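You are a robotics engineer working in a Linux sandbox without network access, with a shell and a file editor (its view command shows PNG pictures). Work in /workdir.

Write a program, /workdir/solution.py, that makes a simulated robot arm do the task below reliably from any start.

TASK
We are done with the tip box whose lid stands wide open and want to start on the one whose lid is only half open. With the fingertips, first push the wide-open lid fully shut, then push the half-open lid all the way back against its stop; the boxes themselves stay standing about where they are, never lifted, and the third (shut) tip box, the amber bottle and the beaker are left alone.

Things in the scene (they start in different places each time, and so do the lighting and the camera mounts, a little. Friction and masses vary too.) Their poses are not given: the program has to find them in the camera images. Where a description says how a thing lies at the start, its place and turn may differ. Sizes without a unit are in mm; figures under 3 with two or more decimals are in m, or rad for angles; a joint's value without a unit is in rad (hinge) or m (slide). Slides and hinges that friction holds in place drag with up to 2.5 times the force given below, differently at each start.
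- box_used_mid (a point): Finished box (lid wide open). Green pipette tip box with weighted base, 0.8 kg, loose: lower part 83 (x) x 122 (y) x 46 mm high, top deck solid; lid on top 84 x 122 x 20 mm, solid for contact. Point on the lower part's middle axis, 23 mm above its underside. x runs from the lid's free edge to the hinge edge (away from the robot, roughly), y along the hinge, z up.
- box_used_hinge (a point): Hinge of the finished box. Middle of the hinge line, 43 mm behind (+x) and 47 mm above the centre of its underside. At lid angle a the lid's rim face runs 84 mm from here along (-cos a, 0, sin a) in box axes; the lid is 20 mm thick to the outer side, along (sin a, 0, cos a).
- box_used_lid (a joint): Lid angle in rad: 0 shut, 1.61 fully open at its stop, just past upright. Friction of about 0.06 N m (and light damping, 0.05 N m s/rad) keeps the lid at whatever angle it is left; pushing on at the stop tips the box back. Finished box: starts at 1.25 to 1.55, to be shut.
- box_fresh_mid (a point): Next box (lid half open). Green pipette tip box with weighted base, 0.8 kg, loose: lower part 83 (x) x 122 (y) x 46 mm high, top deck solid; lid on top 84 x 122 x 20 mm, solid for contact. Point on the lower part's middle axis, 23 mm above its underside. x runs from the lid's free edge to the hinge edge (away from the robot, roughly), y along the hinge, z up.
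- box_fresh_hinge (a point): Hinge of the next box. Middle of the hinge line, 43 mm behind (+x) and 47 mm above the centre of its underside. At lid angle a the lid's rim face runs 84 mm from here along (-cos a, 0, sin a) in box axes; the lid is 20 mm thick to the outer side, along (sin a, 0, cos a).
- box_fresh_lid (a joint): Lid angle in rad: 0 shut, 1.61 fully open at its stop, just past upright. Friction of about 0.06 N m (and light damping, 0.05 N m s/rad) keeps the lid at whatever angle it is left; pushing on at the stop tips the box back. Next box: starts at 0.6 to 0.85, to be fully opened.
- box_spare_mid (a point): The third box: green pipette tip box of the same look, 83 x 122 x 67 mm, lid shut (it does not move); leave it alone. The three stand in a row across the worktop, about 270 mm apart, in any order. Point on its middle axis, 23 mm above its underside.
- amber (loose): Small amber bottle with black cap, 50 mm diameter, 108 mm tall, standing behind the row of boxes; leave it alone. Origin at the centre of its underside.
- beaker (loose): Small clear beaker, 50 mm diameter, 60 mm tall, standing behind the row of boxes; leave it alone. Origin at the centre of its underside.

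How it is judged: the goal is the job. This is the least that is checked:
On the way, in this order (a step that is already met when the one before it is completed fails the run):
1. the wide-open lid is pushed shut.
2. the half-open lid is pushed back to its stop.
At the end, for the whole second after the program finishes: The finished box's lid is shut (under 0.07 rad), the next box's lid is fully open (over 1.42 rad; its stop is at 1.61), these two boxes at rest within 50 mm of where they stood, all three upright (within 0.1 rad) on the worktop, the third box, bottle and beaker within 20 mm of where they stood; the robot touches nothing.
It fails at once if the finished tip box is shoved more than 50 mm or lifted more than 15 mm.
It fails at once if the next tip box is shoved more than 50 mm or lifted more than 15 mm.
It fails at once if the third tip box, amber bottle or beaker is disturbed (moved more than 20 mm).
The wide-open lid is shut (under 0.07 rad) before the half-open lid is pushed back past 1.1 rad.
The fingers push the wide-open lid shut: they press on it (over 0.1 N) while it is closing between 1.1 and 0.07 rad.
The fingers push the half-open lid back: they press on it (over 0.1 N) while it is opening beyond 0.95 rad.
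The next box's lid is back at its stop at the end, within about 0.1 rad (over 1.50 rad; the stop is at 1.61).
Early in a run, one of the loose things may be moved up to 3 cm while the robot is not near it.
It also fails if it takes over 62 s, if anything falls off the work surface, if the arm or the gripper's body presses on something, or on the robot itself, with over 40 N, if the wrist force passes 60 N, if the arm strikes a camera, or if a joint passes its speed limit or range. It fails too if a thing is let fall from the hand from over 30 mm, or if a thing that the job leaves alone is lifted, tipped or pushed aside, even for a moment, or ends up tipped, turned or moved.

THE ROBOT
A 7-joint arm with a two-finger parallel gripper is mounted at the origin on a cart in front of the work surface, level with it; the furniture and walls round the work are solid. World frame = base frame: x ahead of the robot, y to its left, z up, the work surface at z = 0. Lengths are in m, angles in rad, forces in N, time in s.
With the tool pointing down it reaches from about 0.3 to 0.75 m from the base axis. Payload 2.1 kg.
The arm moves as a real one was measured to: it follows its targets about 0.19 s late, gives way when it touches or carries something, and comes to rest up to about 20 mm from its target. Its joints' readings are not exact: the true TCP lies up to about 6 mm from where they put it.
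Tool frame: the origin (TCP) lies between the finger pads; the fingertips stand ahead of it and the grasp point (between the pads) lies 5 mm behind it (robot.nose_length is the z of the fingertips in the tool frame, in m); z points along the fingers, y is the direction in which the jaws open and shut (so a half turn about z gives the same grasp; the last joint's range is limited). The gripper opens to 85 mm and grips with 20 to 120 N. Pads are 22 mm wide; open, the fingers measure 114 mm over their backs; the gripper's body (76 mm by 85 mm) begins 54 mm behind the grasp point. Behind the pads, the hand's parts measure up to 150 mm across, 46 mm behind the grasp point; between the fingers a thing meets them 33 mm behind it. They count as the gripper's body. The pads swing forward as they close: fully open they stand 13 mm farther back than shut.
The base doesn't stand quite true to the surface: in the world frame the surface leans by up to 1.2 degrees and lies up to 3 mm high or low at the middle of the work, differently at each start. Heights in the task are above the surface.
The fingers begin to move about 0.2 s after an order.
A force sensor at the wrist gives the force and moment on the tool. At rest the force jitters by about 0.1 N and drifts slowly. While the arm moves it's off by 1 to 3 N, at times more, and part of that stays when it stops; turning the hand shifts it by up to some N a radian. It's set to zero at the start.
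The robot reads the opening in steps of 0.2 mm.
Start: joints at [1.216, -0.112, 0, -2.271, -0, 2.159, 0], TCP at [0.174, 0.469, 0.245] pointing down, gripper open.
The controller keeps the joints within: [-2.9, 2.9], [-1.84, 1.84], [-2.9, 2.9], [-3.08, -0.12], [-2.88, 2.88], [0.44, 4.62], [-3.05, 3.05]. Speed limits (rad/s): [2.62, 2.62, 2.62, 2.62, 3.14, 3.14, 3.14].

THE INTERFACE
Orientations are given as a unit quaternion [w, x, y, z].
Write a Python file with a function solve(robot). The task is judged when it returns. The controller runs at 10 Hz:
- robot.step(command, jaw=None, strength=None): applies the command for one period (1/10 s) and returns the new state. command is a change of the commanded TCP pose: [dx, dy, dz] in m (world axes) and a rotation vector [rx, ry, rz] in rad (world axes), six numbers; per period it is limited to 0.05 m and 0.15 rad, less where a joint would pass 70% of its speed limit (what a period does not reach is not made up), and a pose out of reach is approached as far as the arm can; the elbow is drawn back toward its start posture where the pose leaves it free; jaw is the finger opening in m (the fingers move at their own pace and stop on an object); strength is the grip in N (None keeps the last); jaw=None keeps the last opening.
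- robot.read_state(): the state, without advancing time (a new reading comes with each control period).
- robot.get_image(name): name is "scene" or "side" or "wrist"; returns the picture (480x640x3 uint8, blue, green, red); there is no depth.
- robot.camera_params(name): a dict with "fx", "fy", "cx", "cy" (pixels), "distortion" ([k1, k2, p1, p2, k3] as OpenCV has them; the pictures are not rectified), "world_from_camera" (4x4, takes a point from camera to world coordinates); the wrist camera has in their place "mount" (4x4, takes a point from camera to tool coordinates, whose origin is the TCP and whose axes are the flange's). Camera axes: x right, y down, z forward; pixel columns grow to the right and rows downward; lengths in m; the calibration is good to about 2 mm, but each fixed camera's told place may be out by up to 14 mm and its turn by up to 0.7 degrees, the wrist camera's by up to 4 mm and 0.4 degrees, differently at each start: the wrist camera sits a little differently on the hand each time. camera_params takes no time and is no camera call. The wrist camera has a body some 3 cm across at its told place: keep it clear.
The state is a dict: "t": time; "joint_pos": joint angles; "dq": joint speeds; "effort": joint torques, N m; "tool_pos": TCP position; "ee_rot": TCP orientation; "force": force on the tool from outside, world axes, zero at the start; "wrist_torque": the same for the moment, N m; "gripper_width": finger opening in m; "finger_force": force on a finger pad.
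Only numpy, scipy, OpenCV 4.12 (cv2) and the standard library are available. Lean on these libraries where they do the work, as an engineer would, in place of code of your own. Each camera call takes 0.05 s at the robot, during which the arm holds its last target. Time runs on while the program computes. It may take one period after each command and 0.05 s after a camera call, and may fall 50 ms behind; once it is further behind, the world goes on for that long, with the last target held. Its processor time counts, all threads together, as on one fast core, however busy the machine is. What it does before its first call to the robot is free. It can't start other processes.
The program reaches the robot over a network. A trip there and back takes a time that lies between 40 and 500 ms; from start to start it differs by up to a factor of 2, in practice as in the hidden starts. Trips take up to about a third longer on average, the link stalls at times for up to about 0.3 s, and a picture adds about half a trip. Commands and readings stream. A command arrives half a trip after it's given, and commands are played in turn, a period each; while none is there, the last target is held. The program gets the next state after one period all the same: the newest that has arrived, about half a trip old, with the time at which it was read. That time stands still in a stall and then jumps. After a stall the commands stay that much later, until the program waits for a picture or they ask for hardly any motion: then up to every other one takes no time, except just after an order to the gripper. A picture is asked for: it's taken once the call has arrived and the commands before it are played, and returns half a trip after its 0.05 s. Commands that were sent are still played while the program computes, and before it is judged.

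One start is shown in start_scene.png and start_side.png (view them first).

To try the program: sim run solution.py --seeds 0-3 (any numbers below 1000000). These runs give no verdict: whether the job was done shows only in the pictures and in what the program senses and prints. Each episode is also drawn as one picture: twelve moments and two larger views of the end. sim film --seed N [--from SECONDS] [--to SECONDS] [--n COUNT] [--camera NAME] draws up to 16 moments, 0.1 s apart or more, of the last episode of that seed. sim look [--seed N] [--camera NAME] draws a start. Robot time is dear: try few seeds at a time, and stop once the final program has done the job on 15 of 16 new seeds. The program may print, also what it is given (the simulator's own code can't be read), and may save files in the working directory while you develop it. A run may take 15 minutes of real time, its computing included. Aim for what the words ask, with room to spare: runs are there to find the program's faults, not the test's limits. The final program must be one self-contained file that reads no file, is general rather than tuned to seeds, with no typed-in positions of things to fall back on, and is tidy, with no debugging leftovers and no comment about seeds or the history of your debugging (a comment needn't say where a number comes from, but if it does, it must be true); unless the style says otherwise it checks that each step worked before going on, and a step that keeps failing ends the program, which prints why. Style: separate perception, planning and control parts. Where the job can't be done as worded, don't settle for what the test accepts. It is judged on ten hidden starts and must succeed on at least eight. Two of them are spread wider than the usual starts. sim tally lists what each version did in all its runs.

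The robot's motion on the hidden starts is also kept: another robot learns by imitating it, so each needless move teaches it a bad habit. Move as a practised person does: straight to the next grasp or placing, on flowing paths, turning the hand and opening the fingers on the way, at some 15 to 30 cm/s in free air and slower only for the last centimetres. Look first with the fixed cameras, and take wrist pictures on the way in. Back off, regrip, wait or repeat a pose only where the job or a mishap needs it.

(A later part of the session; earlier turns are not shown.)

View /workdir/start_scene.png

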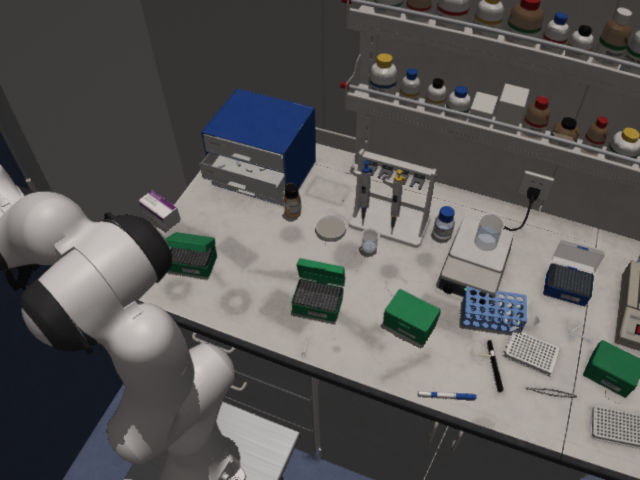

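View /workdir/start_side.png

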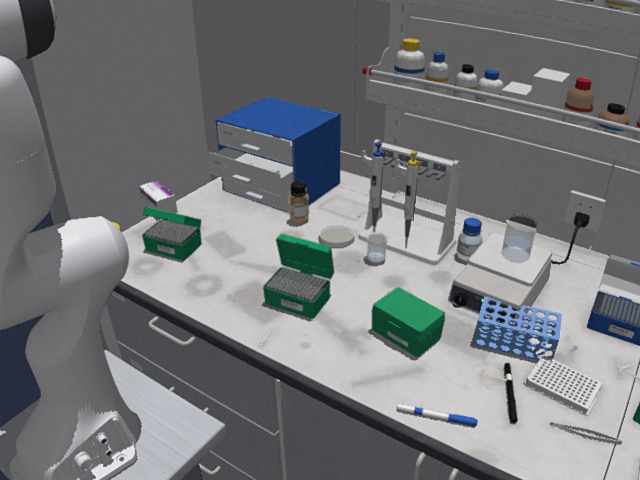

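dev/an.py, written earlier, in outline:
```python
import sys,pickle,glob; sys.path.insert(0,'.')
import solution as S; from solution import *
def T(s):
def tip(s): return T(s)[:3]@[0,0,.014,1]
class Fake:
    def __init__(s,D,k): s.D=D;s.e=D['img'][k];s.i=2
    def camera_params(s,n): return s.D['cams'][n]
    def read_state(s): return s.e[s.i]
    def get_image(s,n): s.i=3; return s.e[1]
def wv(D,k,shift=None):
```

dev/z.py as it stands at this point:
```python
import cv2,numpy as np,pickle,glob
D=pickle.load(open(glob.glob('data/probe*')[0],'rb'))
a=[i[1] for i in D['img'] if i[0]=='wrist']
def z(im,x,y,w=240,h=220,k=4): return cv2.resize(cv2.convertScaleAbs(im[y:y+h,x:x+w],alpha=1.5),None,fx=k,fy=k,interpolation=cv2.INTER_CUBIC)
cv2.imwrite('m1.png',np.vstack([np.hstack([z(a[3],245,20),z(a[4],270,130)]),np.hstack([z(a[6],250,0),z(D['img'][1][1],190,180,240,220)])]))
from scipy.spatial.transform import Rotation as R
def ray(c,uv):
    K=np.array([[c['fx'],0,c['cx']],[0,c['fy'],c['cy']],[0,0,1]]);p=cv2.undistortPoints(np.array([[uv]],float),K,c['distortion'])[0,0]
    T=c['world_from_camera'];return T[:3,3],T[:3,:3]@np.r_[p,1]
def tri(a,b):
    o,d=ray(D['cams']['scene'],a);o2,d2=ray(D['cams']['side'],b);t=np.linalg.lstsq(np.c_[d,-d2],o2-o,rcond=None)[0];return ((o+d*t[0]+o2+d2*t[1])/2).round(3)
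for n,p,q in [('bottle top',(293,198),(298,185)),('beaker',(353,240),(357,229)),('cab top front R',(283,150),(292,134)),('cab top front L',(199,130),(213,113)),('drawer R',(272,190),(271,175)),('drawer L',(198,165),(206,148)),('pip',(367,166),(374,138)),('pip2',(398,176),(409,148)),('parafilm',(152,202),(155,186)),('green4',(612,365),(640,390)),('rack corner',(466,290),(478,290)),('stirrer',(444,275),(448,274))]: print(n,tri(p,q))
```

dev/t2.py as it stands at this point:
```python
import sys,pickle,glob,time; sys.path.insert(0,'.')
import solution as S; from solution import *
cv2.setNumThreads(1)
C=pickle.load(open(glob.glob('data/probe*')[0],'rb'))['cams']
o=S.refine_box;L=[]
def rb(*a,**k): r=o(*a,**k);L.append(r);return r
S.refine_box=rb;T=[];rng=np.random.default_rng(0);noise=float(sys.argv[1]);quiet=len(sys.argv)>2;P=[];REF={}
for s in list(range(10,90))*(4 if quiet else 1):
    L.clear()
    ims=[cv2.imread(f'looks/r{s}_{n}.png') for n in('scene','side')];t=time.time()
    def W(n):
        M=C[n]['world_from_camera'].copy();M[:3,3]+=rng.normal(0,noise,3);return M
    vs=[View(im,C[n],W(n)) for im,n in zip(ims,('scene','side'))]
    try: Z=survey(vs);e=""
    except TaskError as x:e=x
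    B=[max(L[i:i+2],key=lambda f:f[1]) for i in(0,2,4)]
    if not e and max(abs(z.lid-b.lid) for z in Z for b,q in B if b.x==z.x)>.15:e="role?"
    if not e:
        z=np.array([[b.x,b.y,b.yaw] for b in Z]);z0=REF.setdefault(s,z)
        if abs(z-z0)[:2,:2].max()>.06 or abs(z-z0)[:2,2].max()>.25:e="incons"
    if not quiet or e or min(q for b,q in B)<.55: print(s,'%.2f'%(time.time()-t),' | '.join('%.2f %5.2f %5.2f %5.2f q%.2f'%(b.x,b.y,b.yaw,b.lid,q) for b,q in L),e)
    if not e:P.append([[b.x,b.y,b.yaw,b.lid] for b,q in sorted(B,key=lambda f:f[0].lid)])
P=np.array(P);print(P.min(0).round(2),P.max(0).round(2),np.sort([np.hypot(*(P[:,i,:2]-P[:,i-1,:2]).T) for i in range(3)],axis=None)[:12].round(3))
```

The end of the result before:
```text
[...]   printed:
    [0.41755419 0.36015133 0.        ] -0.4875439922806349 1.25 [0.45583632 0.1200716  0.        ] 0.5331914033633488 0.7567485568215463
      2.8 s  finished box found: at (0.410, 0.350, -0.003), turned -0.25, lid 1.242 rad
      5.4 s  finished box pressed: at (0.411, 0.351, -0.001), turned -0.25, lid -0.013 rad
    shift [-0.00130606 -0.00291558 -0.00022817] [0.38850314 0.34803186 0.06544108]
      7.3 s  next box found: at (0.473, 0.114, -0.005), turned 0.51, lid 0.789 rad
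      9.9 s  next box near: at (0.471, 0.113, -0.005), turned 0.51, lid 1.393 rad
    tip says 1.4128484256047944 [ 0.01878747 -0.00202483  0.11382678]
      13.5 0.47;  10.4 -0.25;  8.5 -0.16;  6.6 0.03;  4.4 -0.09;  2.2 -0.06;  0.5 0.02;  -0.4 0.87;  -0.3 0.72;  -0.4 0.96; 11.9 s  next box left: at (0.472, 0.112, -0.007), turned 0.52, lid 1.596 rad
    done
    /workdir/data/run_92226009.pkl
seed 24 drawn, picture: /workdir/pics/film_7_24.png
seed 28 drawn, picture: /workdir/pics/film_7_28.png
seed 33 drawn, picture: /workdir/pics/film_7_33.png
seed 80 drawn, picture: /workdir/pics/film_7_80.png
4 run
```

```bash
cd /workdir; python3 dev/an.py q data/run_922260{30,23,73,09}.pkl; cat > dev/pl.py <<'E'
import sys; sys.path.insert(0,'dev')
from an import *
# side-on plot of the tip path in each box's frame, coloured by force
rows=[]
for f in sys.argv[1:]:
    D=pickle.load(open(f,'rb'));best={j:Box(**b) for j,b,q in sorted(D['fits'],key=lambda f:f[2])};r=[]
    for k0,k1,kb,lid in((2,3,3,best[2].lid),(4,6,5,best[4].lid)):
        b=best[kb];im=np.full((520,760,3),255,np.uint8);P=lambda p:(int((p[0]+.11)*3200),int(510-(p[2]-.03)*3200))
        sh=np.zeros(3)
        if kb==3: b=replace(b,**dict(zip('xyz',b.position+T(D['img'][3][3])[:3,:3]@D['shift'][4])))
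        for a in(lid,0 if kb==3 else 1.61):
            cv2.polylines(im,[np.array([P(lid_point(a,s,t)) for s,t in((0,0),(.084,0),(.084,.02),(0,.02))])],True,(0,160,0),1)
        cv2.rectangle(im,P([-.0415,0,.046]),P([.0415,0,0]),(0,160,0),1)
        L=[l for l in D['log'] if D['img'][k0][2]['t']-.6<l[3]['t']<D['img'][k1][3]['t']+.5];f0=D['img'][k0][3]['force']
        for ref,tr,c,s in L:
            e=np.array([.011*(1 if kb==5 else -1),0,0]);p=b.to_local(tip(s))+e
            cv2.circle(im,P(b.to_local(ref)+e),2,(200,150,0),-1);cv2.circle(im,P(p),3,(0,0,0),-1)
            cv2.line(im,P(p),P(p+(s['force']-f0)@b.axes*.003),(0,0,255),1)
        r.append(im)
    rows.append(np.vstack(r))
cv2.imwrite('m2.png',np.hstack(rows))
E
python3 dev/pl.py data/run_922260{30,23,73,09}.pkl
```

View /workdir/m1.png

View /workdir/m2.png

View /workdir/pics/film_7_28.png

```text
data/run_92226030.pkl [(2, 0.98), (2, 0.98), (2, 0.98), (2, 0.53), (3, 0.97), (4, 0.99), (4, 0.99), (4, 0.97), (4, 0.99), (5, 0.86), (6, 0.87)] [(0.0, 0.12), (0.12, 0.26), (2.76, 2.93), (5.43, 5.58), (7.38, 7.53), (9.82, 9.97), (12.07, 12.22), (12.72, 12.87), (12.87, 13.01), (13.01, 13.15)]
data/run_92226023.pkl [(2, 0.99), (2, 0.99), (2, 0.99), (2, 0.99), (3, 0.98), (4, 0.78), (4, 1.0), (4, 1.0), (4, 1.0), (5, 0.87), (6, 0.87)] [(0.0, 0.12), (0.12, 0.26), (3.36, 3.51), (6.16, 6.31), (7.71, 7.85), (10.15, 10.3), (12.3, 12.44), (12.94, 13.09), (13.09, 13.23), (13.23, 13.38)]
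data/run_92226073.pkl [(2, 0.49), (2, 0.94), (2, 0.93), (2, 0.92), (3, 0.95), (4, 0.91), (4, 0.91), (4, 0.91), (4, 0.93), (5, 0.87), (6, 0.87)] [(0.0, 0.12), (0.12, 0.28), (2.88, 3.04), (5.74, 5.9), (7.3, 7.5), (9.9, 10.07), (12.17, 12.32), (12.82, 12.99), (12.99, 13.14), (13.14, 13.3)]
data/run_92226009.pkl [(2, 0.99), (2, 0.26), (2, 0.57), (2, 0.58), (3, 0.98), (4, 0.94), (4, 0.94), (4, 0.95), (4, 0.95), (5, 0.86), (6, 0.86)] [(0.0, 0.1), (0.1, 0.23), (2.63, 2.77), (5.27, 5.4), (7.2, 7.33), (9.73, 9.86), (11.76, 11.89), (12.39, 12.52), (12.52, 12.64), (12.64, 12.77)]
```

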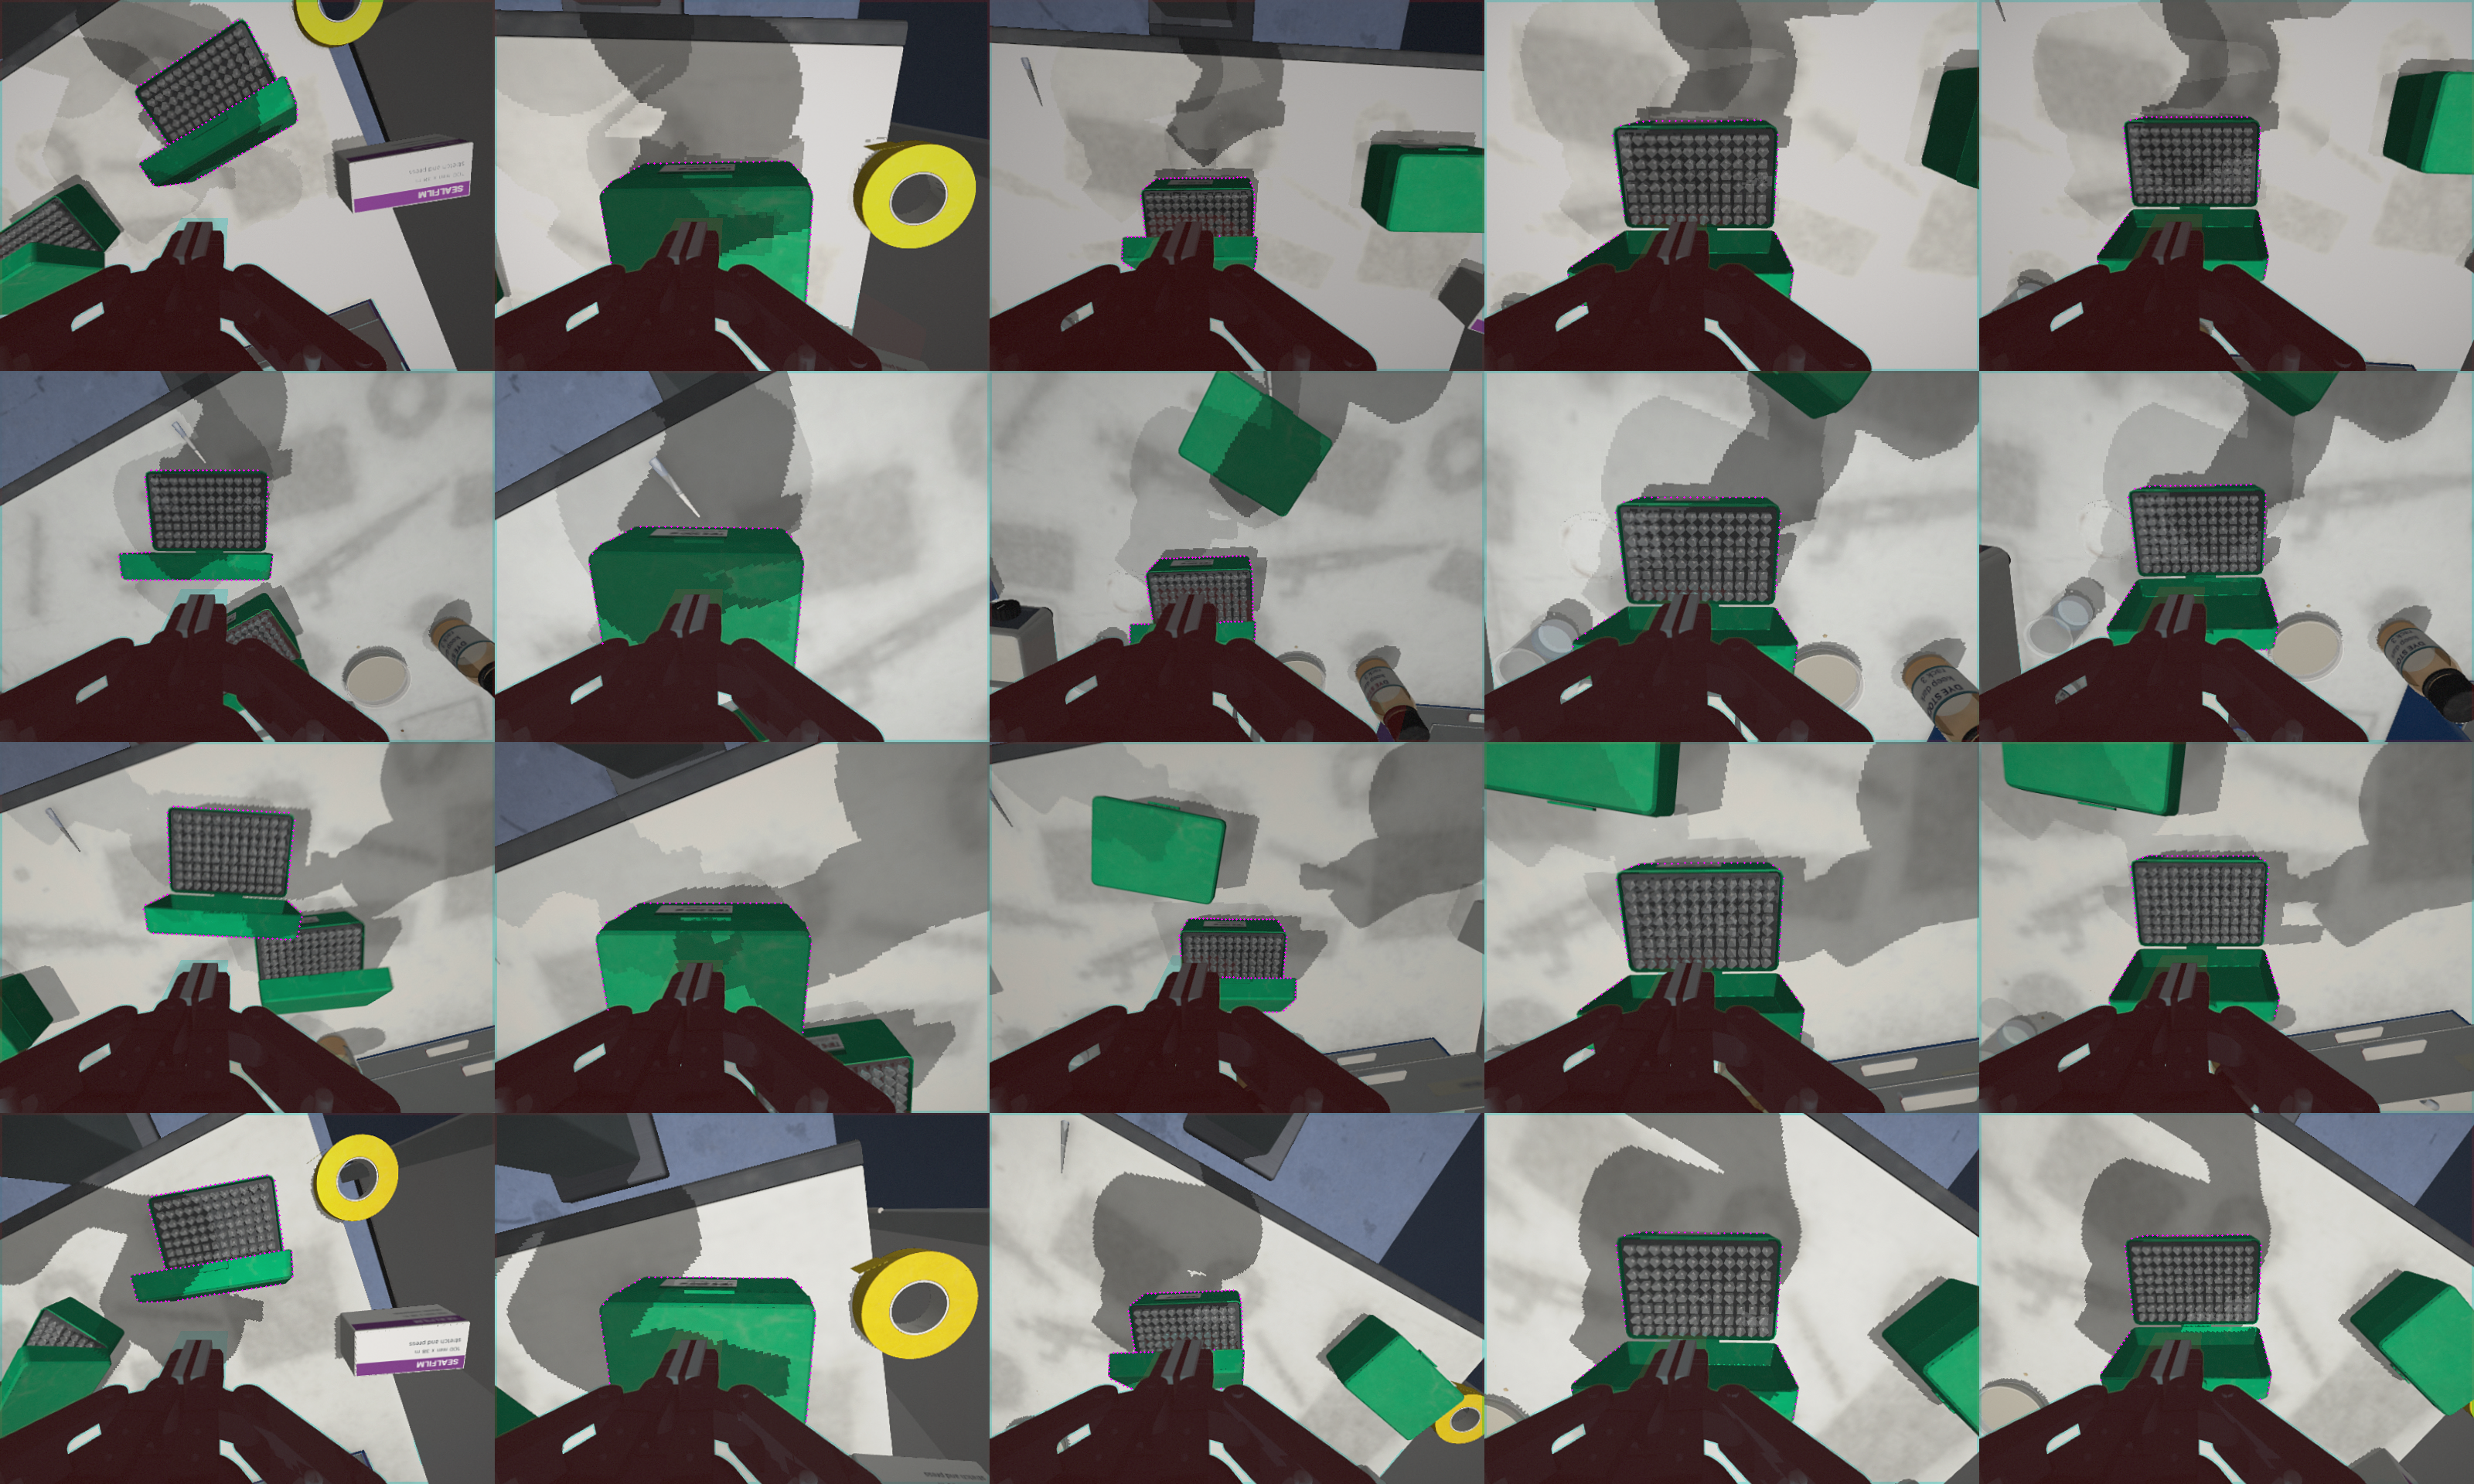

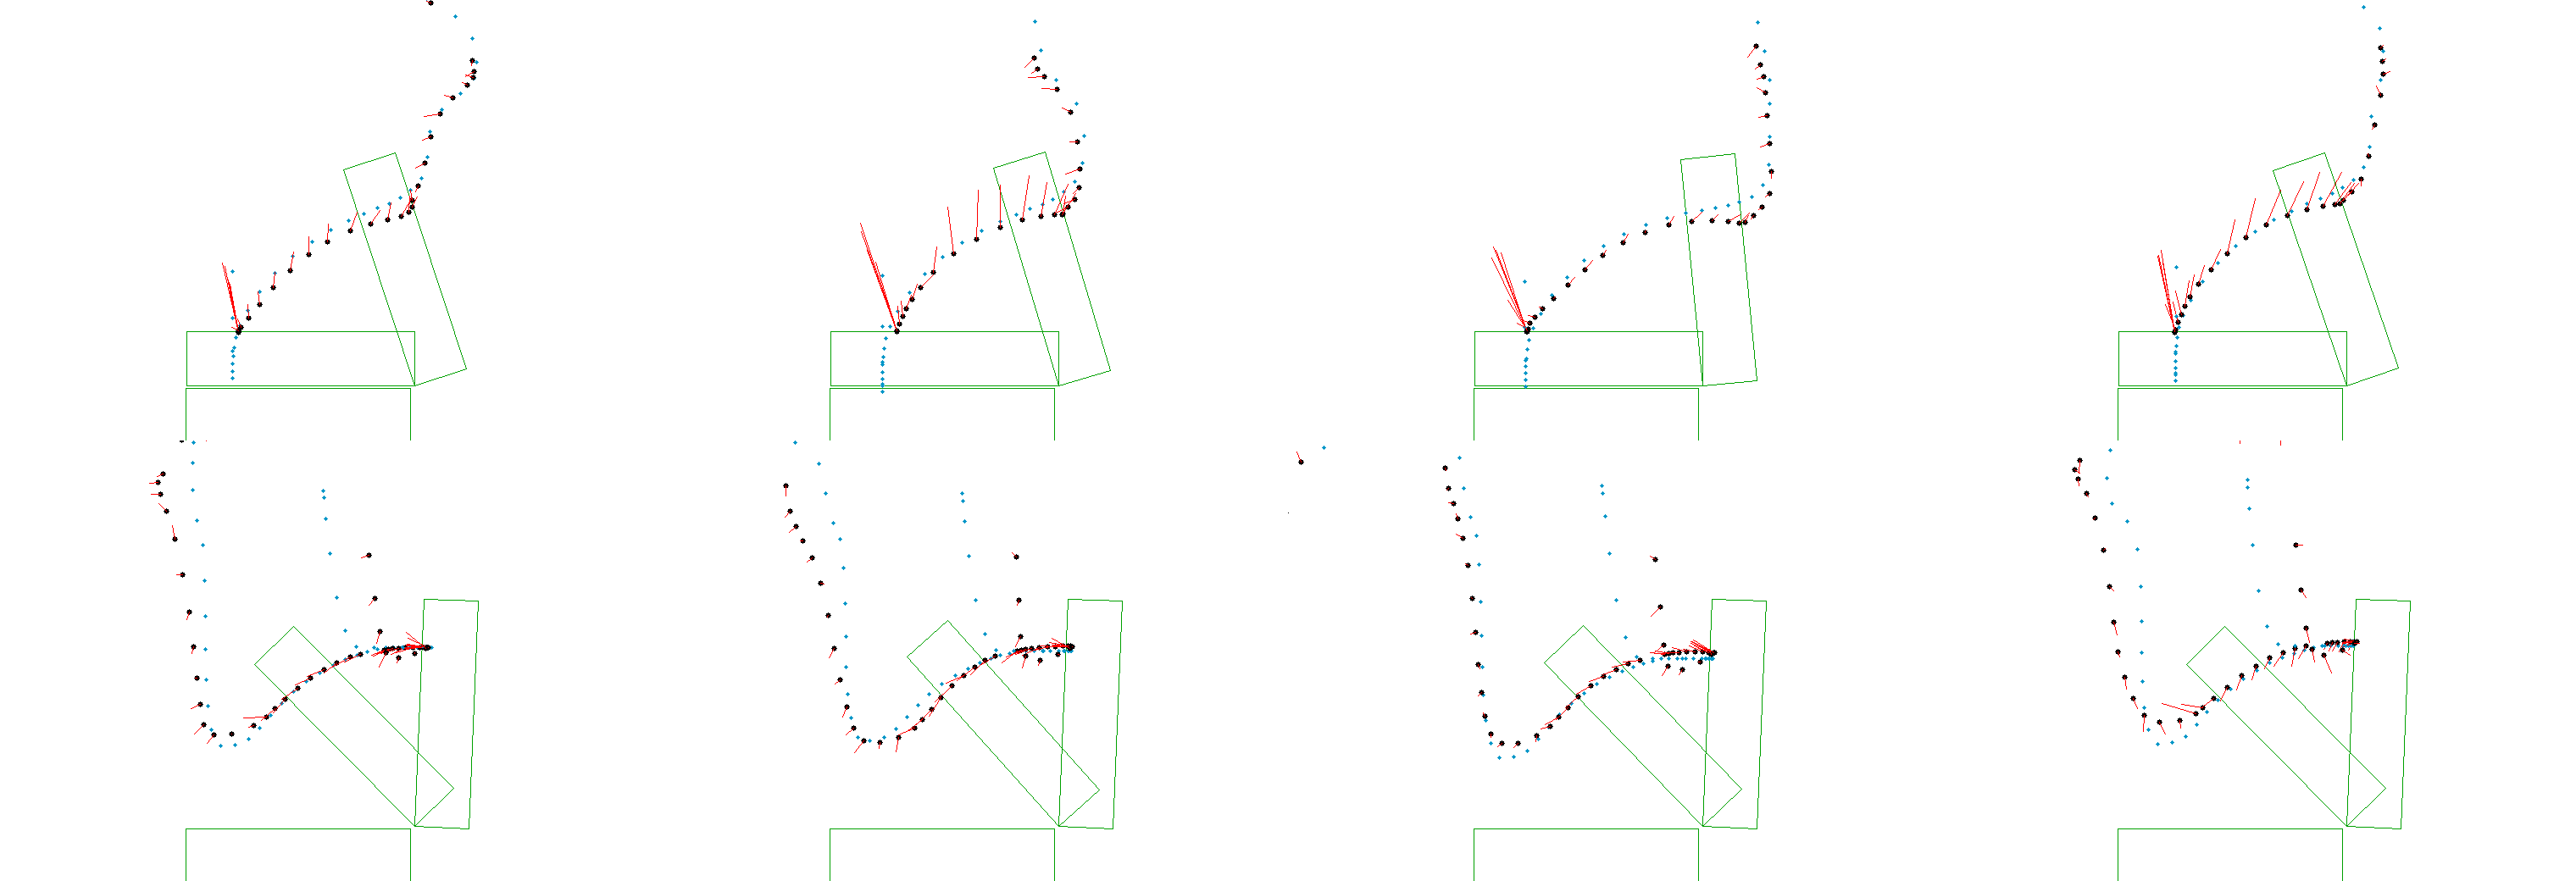

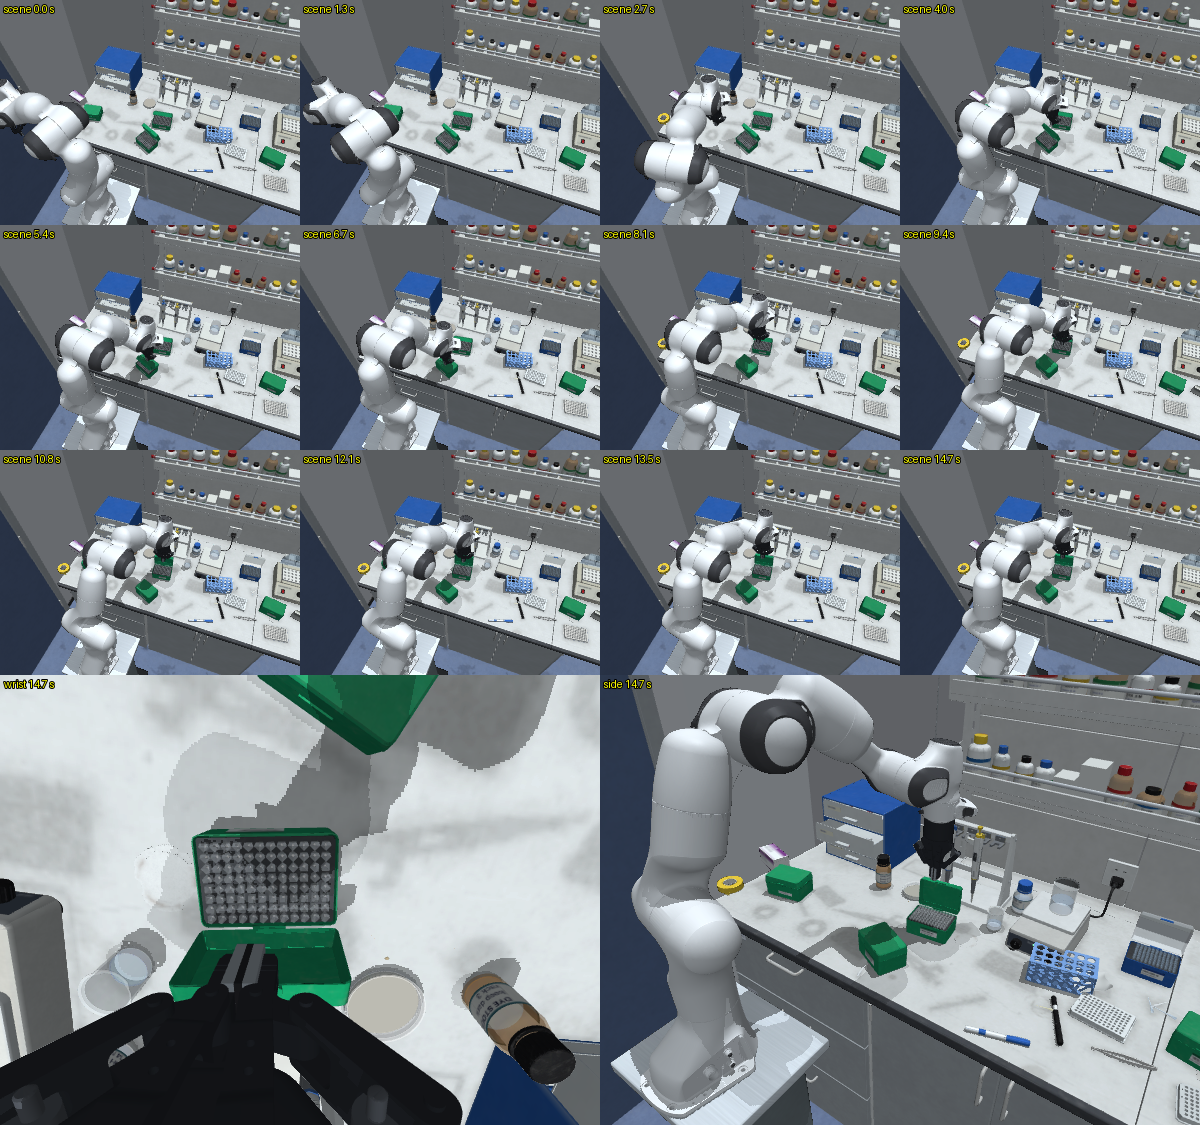

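```bash
cd /workdir; cat >> dev/z.py <<'E'
for n,p,q in [('rail end',(344,86),(361,67)),('yellow bottle cap',(385,60),(405,41)),('shelf corner',(349,105),(365,93)),('stand top L',(358,153),(370,135)),('stand top R',(435,173),(452,156))]: print(n,tri(p,q))
im=[cv2.resize(cv2.imread(f'looks/{s}_side.png')[160:300,80:260],None,fx=4,fy=4) for s in(24,80,87)]
a=np.hstack(im);b=np.hstack([cv2.resize(i[1],(720,540)) for i in D['img'] if i[0]=='side'])
cv2.imwrite('m1.png',np.vstack([a,b]))
E
python3 dev/z.py | tail -5; python3 - <<'E'
import sys;sys.path.insert(0,'/workdir');sys.argv=['x','0']
import os;os.chdir('/workdir')
src=open('dev/t2.py').read().replace("if not quiet or e or min(q for b,q in B)<.55: print","if not e and Z[0].x>.585: print(s,Z[0].position.round(3),round(Z[0].yaw,2),round(Z[0].lid,2))\n    if 0: print")
exec(src)
E
```

View /workdir/m1.png

```text
rail end [0.964 0.046 0.34 ]
yellow bottle cap [ 1.025 -0.043  0.405]
shelf corner [0.975 0.037 0.269]
stand top L [ 0.87  -0.034  0.207]
stand top R [ 0.879 -0.246  0.203]
Traceback (most recent call last):
  File "<stdin>", line 4, in <module>
  File "<string>", line 17, in <module>
ValueError: max() iterable argument is empty
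```

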